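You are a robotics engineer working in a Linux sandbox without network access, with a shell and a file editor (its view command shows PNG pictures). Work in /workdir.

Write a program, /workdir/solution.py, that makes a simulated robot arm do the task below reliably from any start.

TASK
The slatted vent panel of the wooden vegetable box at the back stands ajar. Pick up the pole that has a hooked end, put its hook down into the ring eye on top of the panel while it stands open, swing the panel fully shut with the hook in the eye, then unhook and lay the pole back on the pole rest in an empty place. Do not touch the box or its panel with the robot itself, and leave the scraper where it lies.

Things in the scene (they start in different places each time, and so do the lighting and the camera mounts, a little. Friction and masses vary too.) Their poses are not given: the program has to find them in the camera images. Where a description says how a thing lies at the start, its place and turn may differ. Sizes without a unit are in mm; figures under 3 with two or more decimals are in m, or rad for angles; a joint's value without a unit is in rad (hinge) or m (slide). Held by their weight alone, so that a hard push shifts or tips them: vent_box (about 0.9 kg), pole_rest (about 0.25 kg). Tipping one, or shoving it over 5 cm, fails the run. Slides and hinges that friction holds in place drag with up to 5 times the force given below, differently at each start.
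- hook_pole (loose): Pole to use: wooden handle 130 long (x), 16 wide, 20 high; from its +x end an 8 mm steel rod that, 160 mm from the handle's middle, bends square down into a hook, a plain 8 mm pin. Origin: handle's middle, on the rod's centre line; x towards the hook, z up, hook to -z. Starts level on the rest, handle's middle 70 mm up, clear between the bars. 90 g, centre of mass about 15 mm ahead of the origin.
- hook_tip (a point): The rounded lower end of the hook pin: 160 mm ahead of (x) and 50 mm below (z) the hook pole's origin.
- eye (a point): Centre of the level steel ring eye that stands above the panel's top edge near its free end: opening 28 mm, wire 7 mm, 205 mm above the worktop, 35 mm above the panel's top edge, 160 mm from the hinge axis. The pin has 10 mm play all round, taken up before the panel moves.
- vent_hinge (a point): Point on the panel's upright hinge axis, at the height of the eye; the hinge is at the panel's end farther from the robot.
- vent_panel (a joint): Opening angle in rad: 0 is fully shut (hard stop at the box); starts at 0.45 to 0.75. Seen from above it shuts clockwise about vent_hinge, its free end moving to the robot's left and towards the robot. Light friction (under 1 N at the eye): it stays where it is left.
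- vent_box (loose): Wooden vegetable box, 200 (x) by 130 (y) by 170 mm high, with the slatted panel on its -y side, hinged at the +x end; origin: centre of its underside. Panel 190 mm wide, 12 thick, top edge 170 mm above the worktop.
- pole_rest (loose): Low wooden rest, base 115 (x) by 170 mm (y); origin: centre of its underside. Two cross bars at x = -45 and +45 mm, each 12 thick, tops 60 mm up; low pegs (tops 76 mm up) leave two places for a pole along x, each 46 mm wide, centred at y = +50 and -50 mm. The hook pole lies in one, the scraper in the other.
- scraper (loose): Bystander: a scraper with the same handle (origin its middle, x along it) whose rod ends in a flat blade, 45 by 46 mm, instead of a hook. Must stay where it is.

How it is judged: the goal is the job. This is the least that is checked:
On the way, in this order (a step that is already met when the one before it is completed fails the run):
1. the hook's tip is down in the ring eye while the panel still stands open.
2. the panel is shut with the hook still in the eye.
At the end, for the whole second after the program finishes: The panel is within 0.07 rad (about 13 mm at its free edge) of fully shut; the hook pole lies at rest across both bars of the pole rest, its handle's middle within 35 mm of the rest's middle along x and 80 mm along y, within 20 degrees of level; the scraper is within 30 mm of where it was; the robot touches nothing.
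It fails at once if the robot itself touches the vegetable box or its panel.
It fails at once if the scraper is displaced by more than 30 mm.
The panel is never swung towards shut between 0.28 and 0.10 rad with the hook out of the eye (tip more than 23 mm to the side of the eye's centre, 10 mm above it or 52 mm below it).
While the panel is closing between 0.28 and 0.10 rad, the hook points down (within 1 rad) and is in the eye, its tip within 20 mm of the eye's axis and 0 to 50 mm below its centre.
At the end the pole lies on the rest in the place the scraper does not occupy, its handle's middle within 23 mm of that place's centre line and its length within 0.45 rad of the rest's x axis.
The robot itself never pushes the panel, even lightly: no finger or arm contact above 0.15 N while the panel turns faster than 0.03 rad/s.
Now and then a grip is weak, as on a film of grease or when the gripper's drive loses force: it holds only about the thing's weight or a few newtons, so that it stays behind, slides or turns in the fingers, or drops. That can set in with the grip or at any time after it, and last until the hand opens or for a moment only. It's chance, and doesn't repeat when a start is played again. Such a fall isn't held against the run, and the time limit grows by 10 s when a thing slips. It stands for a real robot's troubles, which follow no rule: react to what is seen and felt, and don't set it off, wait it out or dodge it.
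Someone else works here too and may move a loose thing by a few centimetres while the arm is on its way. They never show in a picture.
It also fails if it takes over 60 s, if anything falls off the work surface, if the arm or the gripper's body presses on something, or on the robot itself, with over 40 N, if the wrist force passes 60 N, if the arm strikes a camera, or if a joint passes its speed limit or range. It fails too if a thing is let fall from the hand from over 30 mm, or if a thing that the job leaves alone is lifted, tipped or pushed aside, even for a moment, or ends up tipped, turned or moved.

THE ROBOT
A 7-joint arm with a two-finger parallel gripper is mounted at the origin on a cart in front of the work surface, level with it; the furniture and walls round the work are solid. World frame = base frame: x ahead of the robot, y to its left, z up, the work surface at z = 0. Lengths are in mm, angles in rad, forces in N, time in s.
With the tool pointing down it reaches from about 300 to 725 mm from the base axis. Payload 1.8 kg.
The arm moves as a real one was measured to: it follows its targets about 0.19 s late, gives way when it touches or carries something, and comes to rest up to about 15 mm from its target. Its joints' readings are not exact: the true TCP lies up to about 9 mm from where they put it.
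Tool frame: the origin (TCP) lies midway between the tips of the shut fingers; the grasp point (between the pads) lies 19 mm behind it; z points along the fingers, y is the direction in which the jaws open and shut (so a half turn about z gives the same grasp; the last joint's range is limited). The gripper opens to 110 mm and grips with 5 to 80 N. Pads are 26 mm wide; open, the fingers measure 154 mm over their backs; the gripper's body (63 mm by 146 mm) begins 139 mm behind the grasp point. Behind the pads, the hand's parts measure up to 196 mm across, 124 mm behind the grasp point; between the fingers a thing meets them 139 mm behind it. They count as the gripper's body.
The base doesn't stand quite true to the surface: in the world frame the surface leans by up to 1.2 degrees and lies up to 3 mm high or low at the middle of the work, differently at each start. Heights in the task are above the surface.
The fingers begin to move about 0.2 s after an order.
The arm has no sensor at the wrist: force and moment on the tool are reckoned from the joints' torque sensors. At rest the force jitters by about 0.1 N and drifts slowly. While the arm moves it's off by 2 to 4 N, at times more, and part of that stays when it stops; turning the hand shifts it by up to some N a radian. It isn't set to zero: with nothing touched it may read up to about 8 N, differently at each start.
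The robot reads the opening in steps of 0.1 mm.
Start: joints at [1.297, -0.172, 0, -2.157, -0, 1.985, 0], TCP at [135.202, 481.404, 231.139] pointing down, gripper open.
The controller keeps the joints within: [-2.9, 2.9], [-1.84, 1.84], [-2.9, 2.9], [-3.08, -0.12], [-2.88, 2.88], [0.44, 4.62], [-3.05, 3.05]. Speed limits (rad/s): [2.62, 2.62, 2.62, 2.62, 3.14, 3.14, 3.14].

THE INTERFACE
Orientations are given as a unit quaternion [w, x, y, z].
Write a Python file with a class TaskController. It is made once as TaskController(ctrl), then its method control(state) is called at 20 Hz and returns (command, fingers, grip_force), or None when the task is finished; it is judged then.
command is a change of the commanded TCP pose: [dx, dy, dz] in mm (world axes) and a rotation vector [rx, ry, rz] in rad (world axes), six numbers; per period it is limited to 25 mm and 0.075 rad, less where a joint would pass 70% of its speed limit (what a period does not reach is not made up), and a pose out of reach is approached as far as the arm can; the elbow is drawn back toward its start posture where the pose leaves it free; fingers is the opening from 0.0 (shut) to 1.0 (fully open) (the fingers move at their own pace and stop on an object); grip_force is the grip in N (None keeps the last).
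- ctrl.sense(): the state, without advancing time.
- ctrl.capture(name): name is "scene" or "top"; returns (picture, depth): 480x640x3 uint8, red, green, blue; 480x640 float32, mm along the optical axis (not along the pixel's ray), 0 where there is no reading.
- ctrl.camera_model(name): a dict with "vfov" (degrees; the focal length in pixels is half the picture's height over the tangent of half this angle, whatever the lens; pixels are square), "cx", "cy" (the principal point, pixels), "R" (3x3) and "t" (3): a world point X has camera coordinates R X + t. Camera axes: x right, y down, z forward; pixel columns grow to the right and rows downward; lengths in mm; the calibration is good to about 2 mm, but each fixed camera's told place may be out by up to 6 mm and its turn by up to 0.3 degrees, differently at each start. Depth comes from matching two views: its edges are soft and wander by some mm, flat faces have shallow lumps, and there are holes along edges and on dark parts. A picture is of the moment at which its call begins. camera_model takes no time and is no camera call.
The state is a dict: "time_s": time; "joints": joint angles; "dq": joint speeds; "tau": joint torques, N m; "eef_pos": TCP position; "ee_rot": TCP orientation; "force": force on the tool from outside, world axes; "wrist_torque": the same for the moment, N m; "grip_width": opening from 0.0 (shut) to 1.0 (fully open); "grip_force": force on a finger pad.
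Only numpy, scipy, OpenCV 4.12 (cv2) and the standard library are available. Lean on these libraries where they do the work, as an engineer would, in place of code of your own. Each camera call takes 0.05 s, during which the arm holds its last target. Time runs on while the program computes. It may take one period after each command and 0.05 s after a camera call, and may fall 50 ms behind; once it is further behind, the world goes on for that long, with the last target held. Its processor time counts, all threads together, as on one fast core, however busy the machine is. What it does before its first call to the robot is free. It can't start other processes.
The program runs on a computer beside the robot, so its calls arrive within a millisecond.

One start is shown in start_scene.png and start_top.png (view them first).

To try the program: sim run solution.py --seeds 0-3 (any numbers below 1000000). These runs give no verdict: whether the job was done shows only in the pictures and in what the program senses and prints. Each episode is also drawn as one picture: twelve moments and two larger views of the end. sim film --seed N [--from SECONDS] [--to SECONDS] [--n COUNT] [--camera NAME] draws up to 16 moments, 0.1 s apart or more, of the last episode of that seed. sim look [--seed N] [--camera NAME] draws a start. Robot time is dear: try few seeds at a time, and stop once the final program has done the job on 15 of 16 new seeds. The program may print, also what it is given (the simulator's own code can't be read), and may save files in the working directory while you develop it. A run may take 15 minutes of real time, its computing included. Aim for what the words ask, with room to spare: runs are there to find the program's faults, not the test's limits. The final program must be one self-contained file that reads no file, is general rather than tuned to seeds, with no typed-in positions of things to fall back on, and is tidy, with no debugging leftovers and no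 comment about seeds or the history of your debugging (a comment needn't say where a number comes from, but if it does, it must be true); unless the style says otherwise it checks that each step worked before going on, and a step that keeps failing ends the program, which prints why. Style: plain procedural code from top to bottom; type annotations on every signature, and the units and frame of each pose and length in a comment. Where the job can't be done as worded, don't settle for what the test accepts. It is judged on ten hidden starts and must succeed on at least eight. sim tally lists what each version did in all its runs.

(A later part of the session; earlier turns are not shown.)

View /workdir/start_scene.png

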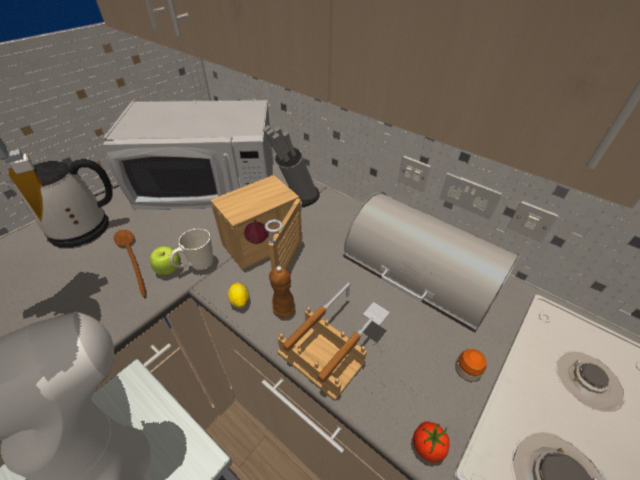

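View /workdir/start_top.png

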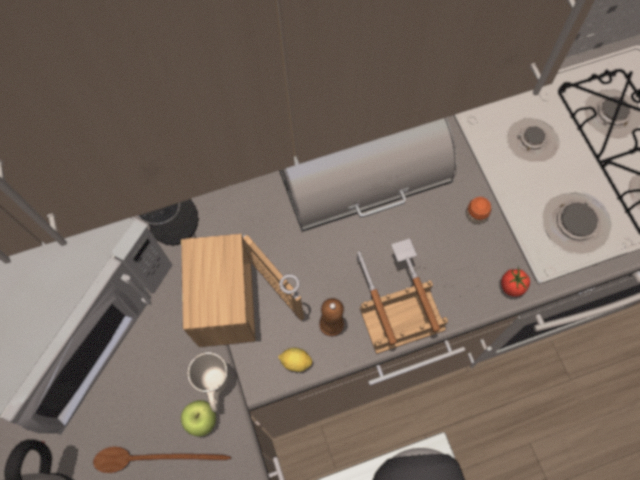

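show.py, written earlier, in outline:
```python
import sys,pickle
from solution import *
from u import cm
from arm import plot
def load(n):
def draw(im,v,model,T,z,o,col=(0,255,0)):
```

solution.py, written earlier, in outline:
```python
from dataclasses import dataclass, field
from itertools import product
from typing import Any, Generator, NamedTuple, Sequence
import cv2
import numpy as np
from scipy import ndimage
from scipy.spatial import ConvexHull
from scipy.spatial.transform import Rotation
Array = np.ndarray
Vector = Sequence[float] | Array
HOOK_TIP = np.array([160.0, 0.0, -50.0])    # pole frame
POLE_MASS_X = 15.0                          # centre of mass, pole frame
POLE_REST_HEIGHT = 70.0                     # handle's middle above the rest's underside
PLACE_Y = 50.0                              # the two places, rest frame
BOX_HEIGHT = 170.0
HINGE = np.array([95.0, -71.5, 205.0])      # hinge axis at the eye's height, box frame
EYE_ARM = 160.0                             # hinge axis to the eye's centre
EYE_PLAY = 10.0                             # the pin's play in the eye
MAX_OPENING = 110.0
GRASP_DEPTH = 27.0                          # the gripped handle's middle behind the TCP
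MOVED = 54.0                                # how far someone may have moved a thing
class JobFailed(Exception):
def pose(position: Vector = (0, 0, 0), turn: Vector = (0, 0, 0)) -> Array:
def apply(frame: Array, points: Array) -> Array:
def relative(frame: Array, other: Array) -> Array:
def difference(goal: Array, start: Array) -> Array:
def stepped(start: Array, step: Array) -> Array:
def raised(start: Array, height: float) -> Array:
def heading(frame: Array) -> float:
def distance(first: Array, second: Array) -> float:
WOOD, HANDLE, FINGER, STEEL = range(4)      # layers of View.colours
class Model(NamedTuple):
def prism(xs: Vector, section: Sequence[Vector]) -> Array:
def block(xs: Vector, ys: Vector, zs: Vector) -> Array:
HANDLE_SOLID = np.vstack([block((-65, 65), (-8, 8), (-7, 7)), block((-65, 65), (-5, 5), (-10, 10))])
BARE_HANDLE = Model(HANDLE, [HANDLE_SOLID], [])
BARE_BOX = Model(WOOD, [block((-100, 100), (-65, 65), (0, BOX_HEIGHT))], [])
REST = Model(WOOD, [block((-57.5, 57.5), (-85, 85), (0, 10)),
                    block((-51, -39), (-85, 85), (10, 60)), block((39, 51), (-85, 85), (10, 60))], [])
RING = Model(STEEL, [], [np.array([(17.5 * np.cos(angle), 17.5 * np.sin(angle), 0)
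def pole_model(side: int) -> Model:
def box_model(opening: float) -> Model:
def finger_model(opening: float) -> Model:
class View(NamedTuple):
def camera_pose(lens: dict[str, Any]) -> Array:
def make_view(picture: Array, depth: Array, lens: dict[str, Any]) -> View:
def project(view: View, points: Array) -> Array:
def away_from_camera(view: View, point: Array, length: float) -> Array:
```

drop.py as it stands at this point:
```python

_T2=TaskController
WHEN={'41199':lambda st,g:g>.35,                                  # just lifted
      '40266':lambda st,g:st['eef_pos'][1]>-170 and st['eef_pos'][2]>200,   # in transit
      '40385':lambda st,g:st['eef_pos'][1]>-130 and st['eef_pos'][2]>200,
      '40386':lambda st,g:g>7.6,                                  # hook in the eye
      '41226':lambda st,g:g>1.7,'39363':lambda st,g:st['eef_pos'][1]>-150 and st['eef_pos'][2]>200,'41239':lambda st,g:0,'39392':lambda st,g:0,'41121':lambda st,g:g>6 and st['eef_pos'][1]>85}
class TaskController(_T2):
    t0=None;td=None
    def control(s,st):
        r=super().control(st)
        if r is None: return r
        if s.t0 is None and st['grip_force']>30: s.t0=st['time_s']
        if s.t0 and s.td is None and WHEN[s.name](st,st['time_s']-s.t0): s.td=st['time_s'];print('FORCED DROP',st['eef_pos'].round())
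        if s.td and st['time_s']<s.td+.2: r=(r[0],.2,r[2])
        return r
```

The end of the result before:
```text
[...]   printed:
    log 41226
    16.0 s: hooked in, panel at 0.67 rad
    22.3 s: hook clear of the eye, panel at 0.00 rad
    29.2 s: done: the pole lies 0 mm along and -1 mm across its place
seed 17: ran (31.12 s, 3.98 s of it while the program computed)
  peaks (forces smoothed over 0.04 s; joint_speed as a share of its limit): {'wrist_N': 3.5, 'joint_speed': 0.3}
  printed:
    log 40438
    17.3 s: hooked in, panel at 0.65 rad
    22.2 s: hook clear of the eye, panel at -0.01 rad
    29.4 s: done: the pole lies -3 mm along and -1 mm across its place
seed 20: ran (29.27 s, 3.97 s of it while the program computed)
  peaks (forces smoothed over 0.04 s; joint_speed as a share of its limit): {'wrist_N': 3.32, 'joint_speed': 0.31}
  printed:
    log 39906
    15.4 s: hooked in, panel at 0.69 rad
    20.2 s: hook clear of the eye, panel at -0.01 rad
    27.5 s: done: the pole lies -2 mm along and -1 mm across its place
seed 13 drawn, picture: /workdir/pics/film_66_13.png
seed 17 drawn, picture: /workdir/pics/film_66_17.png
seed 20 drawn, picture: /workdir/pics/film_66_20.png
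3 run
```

```bash
cd /workdir && sed -i "s/print('FORCED DROP',/print(st['time_s'],'FORCED DROP',/" drop.py && cat solution.py hook.py drop.py drop2.py > dev.py; sim run dev.py --seeds 14,42
```

```text
seed 14: ran (59.23 s, 7.67 s of it while the program computed)
  peaks (forces smoothed over 0.04 s; joint_speed as a share of its limit): {'wrist_N': 6.49, 'joint_speed': 0.44}
  printed:
    log 40266
    9.9667 FORCED DROP [ 473. -167.  268.]
    10.5 s: the pole has got away; looking for it
    40.8 s: weak grip: 20 N, slipped 1 mm, turned 0.02 rad
    43.9 s: weak grip: 20 N, slipped 3 mm, turned 0.02 rad
    46.0 s: weak grip: 20 N, slipped 3 mm, turned 0.01 rad
    46.0 s: hooked in, panel at 0.46 rad
    48.5 s: weak grip: 20 N, slipped 2 mm, turned 0.01 rad
    50.2 s: weak grip: 20 N, slipped 2 mm, turned 0.01 rad
    50.2 s: hook clear of the eye, panel at 0.01 rad
    53.2 s: weak grip: 20 N, slipped 4 mm, turned 0.03 rad
    57.4 s: done: the pole lies -1 mm along and -0 mm across its place
seed 42: ran (65.78 s, 8.08 s of it while the program computed)
  peaks (forces smoothed over 0.04 s; joint_speed as a share of its limit): {'wrist_N': 9.91, 'joint_speed': 0.47}
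  printed:
    log 41239
    FORCED DROP
    12.3 s: the pole has got away; looking for it
    21.2 s: weak grip: 26 N, slipped 1 mm, turned 0.05 rad
    24.3 s: weak grip: 26 N, slipped 2 mm, turned 0.04 rad
    48.7 s: hooked in, panel at 0.69 rad
    56.6 s: hook clear of the eye, panel at 0.02 rad
    64.0 s: done: the pole lies -2 mm along and 1 mm across its place
seed 14 drawn, picture: /workdir/pics/film_68_14.png
seed 42 drawn, picture: /workdir/pics/film_68_42.png
2 run
```

View /workdir/pics/film_68_14.png

```bash
cd /workdir && python -c "
from show import *
for n in ['40266','41239']:
    log,S=load(n);print(n)
    for st,p,v in S: print(round(st['time_s'],1),st['eef_pos'],round(st['grip_width']*110,1),round(st['grip_force']))
"; sim tally | tail -4
```

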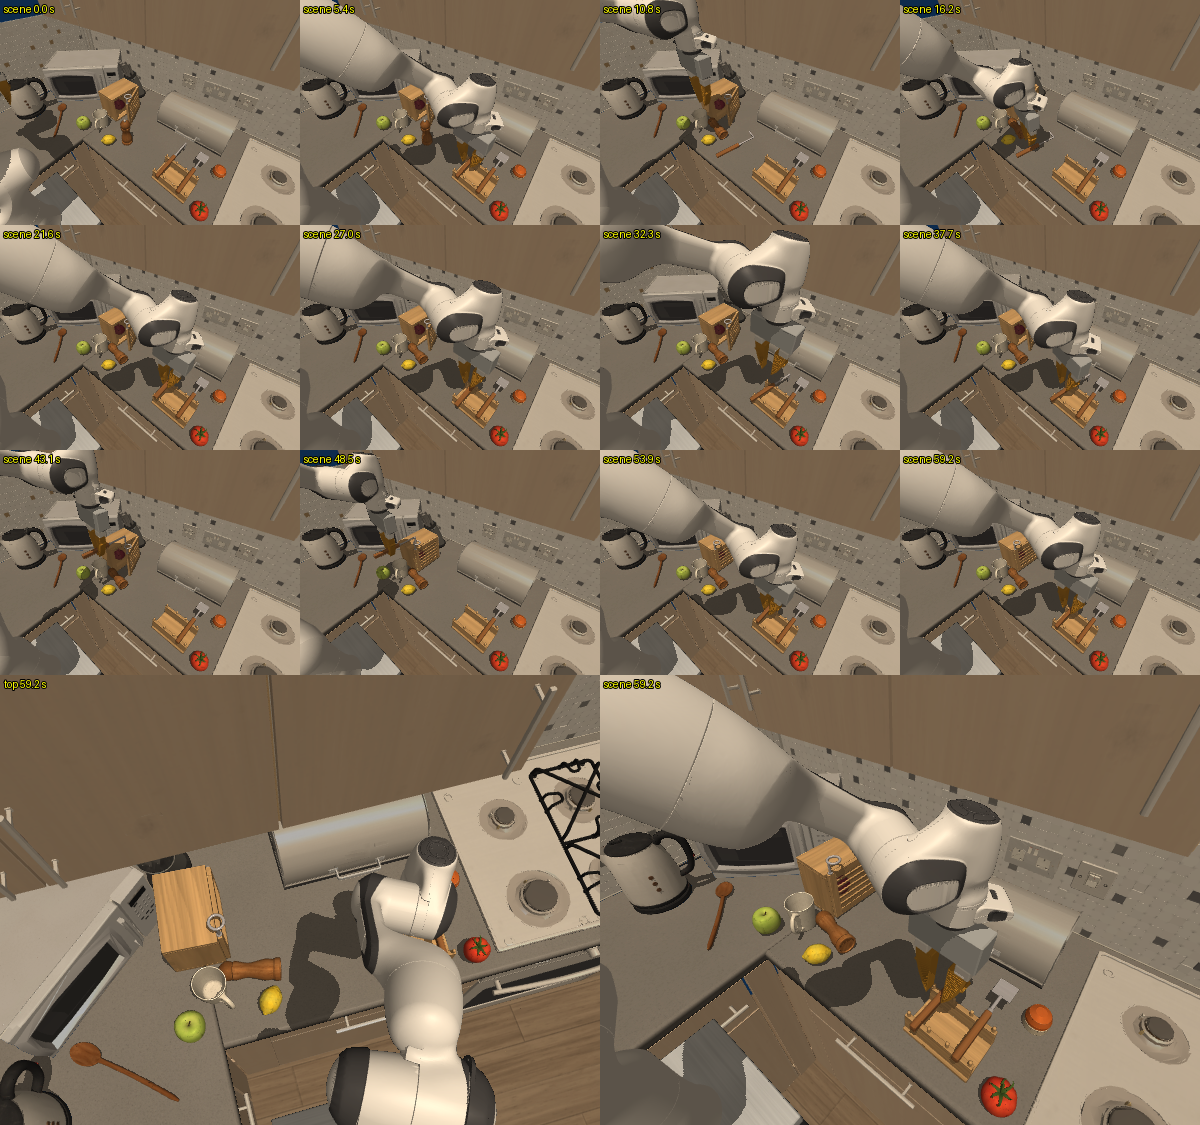

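```text
40266
0.0 [135.7 481.8 232. ] 109.9 0
0.5 [135.7 481.8 232. ] 109.9 0
4.2 [ 468.7 -244.4  106.7] 38.0 0
6.9 [ 476.5 -251.6   43.8] 38.0 0
8.7 [ 474.3 -251.1   64.3] 13.6 60
12.3 [319.  110.5 348.1] 38.0 0
13.3 [320.2 108.3 349.7] 38.0 0
15.6 [452.8 -35.2  67.2] 38.0 0
17.4 [455.7 -37.3   1.3] 38.0 4
19.1 [459.7 -34.3  15.8] 17.4 60
21.8 [ 475.1 -251.8  104.3] 17.4 60
26.2 [ 461.6 -260.   135.5] 38.0 0
33.9 [321.3 108.1 345.5] 38.0 0
34.7 [322.8 114.3 347.1] 38.0 0
37.2 [ 458.2 -246.1  105.3] 38.0 0
39.0 [ 461.  -247.3   38.9] 38.0 0
40.8 [ 463.7 -245.6   57.8] 13.7 20
43.9 [449.2 110.1 245.2] 13.7 20
46.0 [451.5 110.6 201.4] 13.7 20
48.5 [441.4 192.1 200.5] 13.7 20
50.2 [441.7 183.2 241.1] 13.7 20
53.2 [ 478.8 -252.2   79.8] 13.7 20
57.4 [ 473.9 -252.2  108.5] 38.0 0
41239
0.0 [135.7 481.8 232. ] 109.9 0
0.6 [135.7 481.8 232. ] 109.9 0
4.3 [ 466.1 -244.2  104.8] 38.0 0
7.0 [ 467.8 -245.4   42. ] 38.0 0
8.7 [ 466.2 -244.9   61.4] 13.5 60
14.8 [307.1 109.  346.8] 38.0 0
15.6 [316.6 113.6 347.1] 38.0 0
17.8 [476.9 -74.9  67.9] 38.0 0
19.5 [486.1 -73.4   5.5] 38.0 2
21.2 [487.8 -72.2  20.3] 17.4 26
24.3 [ 471.8 -246.5  103.2] 17.4 26
28.4 [ 457.8 -239.6  136.3] 38.0 0
35.4 [317.9 106.7 346.1] 38.0 0
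36.4 [319.9 113.4 348.7] 38.0 0
38.9 [ 448.6 -250.   104.1] 38.0 0
40.7 [ 451.2 -250.9   38.9] 38.0 0
42.5 [ 453.5 -249.5   57.6] 11.6 60
45.5 [423.4  61.8 249.5] 11.9 60
46.8 [426.8  57.8 251.2] 11.9 60
48.7 [424.4  56.4 213.1] 11.9 60
52.1 [401.  176.2 212.1] 11.9 60
54.8 [409.4 248.7 211.9] 11.9 60
56.6 [399.3 245.5 255. ] 11.9 60
59.7 [ 469.3 -246.4   83.9] 11.9 60
64.0 [ 465.7 -246.2  112.6] 38.0 0
version 8, dev.py: 3 runs, on seeds 16,22,42; peak wrist force 7 N, highest fall 66 mm, largest shift of a thing to be left alone 35 mm
version 9, dev.py: 3 runs, on seeds 13,17,20; peak wrist force 4 N, highest fall 0 mm, largest shift of a thing to be left alone 0 mm
version 10, dev.py: 2 runs, on seeds 14,42; peak wrist force 10 N, highest fall 162 mm, largest shift of a thing to be left alone 239 mm
The program as it stands hasn't run.
```

```bash
cd /workdir && sim film --seed 14 --from 9.8 --to 21 --n 16; sim film --seed 42 --from 42 --to 57 --n 12
```

```text
picture: /workdir/pics/part_1_14.png
picture: /workdir/pics/part_2_42.png
```

View /workdir/pics/part_1_14.png

View /workdir/pics/part_2_42.png

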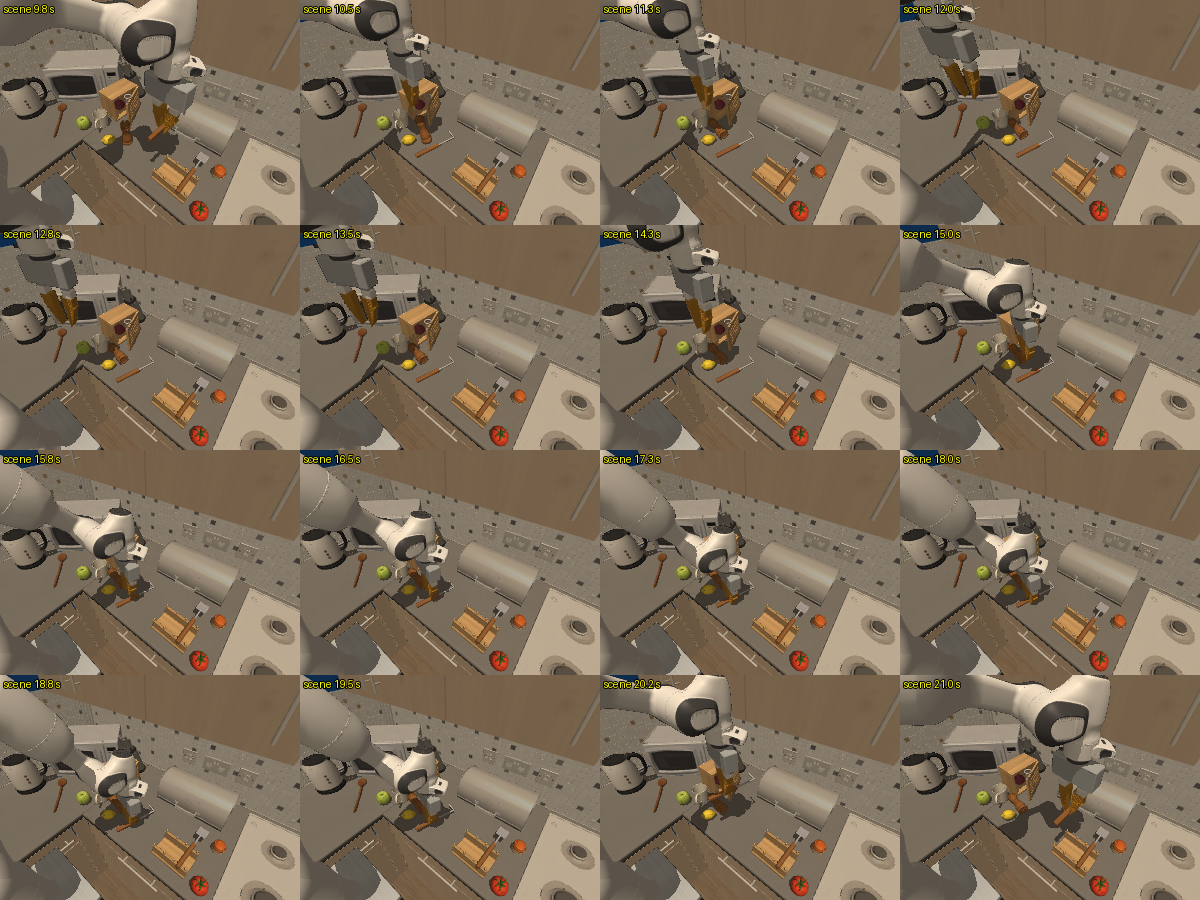

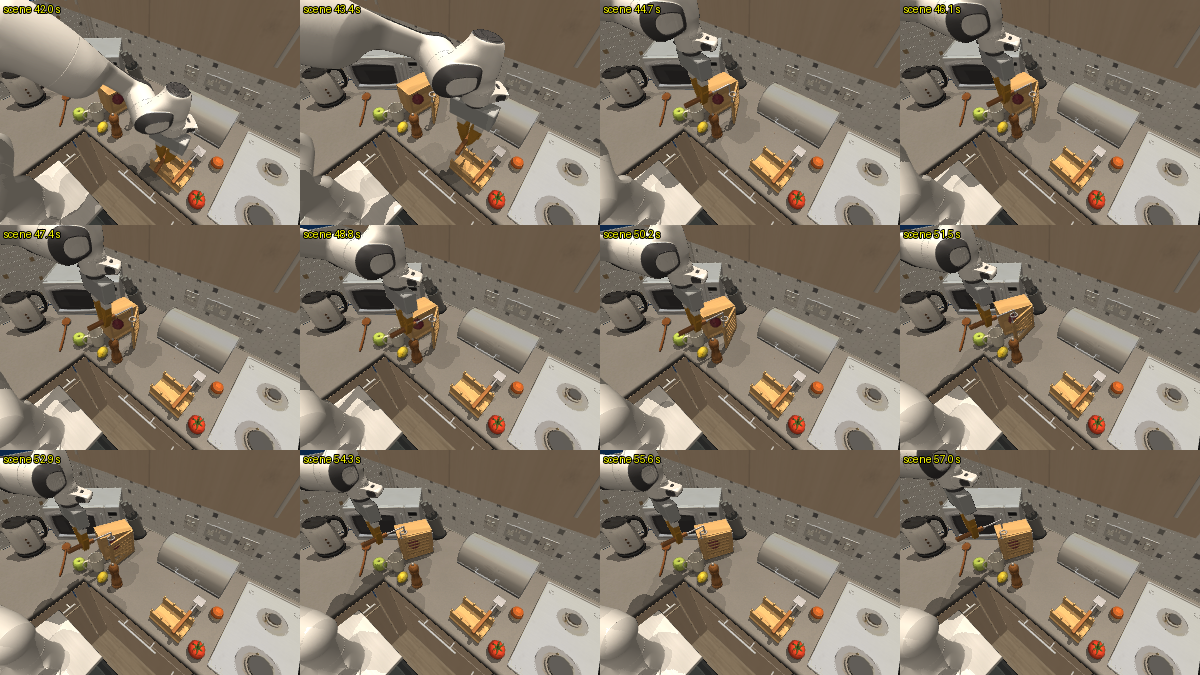

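```bash
cd /workdir && cat > t14.py <<'E'
from show import *
import solution
def p6(T): return np.r_[T[:3,3],np.degrees(Rotation.from_matrix(T[:3,:3]).as_rotvec())]
log,S=load('41239');t=survey(S[0][2]);print(p6(t.box),t.opening);ims=[]
f0=solution.fit
def f(v,m,g,d):
    r=f0(v,m,g,d);print('    fit',m.colour,p6(g)[[0,1,2,5]],'->',p6(r[0])[[0,1,2,5]],round(r[1],2));return r
solution.fit=f
for st,pic,v in S:
    if st['time_s']<45 or st['time_s']>57: continue
    if st['time_s']>50 and st['time_s']<56: t.opening=0
    track_panel(v,t);print(round(st['time_s'],1),p6(t.box),round(t.opening,3))
    o=project(v,t.box[:3,3]+(0,0,110)).astype(int)-[90,70];sl=np.s_[o[1]:o[1]+140,o[0]:o[0]+160];z=4
    im=cv2.resize(pic[sl][...,::-1],None,fx=z,fy=z,interpolation=2);draw(im,v,box_model(t.opening),t.box,z,o);draw(im,v,RING,t.eye,z,o,(255,0,0));ims.append(im)
cv2.imwrite('a.png',np.vstack([np.hstack(ims[:3]),np.hstack(ims[3:6])]));trace([l for l in log if 44<l[0]['time_s']<58],'b.png')
E
python t14.py
```

```text
[616.  214.3   3.    0.4   0.2  -7.1] 0.701666707306397
    fit 0 [615.6 211.3   3.   -7.1] -> [615.8 214.3   3.2  -6.9] 0.99
    fit 0 [615.8 214.3   3.2  -6.9] -> [615.6 214.1   3.6  -7. ] 0.99
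    fit 3 [564.9  40.  207.6  33.3] -> [567.2  42.  207.6  33.3] 1.0
    fit 0 [615.6 214.1   3.6  -7. ] -> [615.4 213.9   3.7  -7. ] 0.99
    fit 3 [564.7  39.8 207.7  33.3] -> [567.1  41.8 207.7  33.3] 1.0
45.5 [615.4 213.9   3.7   0.4   0.2  -7. ] 0.702
    fit 0 [618.4 213.6   3.7  -7. ] -> [615.6 213.6   3.9  -7. ] 0.99
    fit 0 [615.6 213.6   3.9  -7. ] -> [615.3 213.3   4.2  -7.1] 0.98
    fit 3 [564.4  39.3 208.1  33.3] -> [566.8  41.4 208.1  33.3] 1.0
    fit 0 [615.3 213.3   4.2  -7.1] -> [615.2 213.1   4.3  -7.1] 0.98
    fit 3 [564.3  39.1 208.3  33.3] -> [566.8  41.4 208.3  33.3] 1.0
46.8 [615.2 213.1   4.3   0.4   0.2  -7.1] 0.701
    fit 0 [614.8 210.2   4.3  -7.1] -> [615.6 213.4   4.1  -6.9] 0.99
    fit 0 [615.6 213.4   4.1  -6.9] -> [616.3 213.5   3.7  -6.6] 1.0
    fit 3 [565.8  40.7 207.7  33.1] -> [567.1  41.7 207.7  33.1] 0.97
    fit 0 [616.3 213.5   3.7  -6.6] -> [616.5 213.8   3.5  -6.6] 1.0
    fit 3 [566.   40.9 207.5  33.1] -> [567.3  41.8 207.5  33.1] 0.97
48.7 [616.5 213.8   3.5   0.4   0.2  -6.6] 0.691
    fit 0 [628.3 263.7   3.8 -16.9] -> [627.8 262.6   3.8 -22.5] 0.85
    fit 0 [627.8 262.6   3.8 -22.5] -> [628.  262.9   3.8 -21.3] 0.85
    fit 3 [531.8 147.5 208.3   4.6] -> [531.  147.9 208.3   4.6] 1.0
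    fit 0 [628.  262.9   3.8 -21.3] -> [627.9 262.9   3.8 -21.2] 0.86
    fit 3 [531.9 147.4 208.3   4.7] -> [531.  147.9 208.3   4.7] 1.0
52.1 [627.9 262.9   3.8   0.4   0.3 -21.2] 0.449
    fit 0 [630.1 268.5   3.8 -28.1] -> [629.3 267.6   3.9 -26.7] 0.86
    fit 0 [629.3 267.6   3.9 -26.7] -> [630.6 268.3   3.8 -27.1] 0.89
    fit 3 [539.5 230.  208.9 -26. ] -> [539.4 230.7 208.9 -26. ] 0.92
    fit 0 [630.6 268.3   3.8 -27.1] -> [630.6 268.4   3.7 -27.2] 0.88
    fit 3 [539.5 230.1 208.8 -26. ] -> [539.4 230.8 208.8 -26. ] 0.97
54.8 [630.6 268.4   3.7   0.3   0.3 -27.2] 0.017
    fit 0 [626.6 267.1   3.7 -27.2] -> [630.  268.4   3.7 -26.9] 0.88
    fit 0 [630.  268.4   3.7 -26.9] -> [630.3 268.7   3.6 -27. ] 0.89
    fit 3 [539.3 230.2 208.7 -25.9] -> [539.4 230.7 208.7 -25.9] 0.97
    fit 0 [630.3 268.7   3.6 -27. ] -> [630.4 268.7   3.5 -27. ] 0.88
    fit 3 [539.4 230.1 208.6 -25.8] -> [539.4 230.7 208.6 -25.8] 0.97
56.6 [630.4 268.7   3.5   0.3   0.3 -27. ] 0.017
```

View /workdir/a.png

View /workdir/b.png

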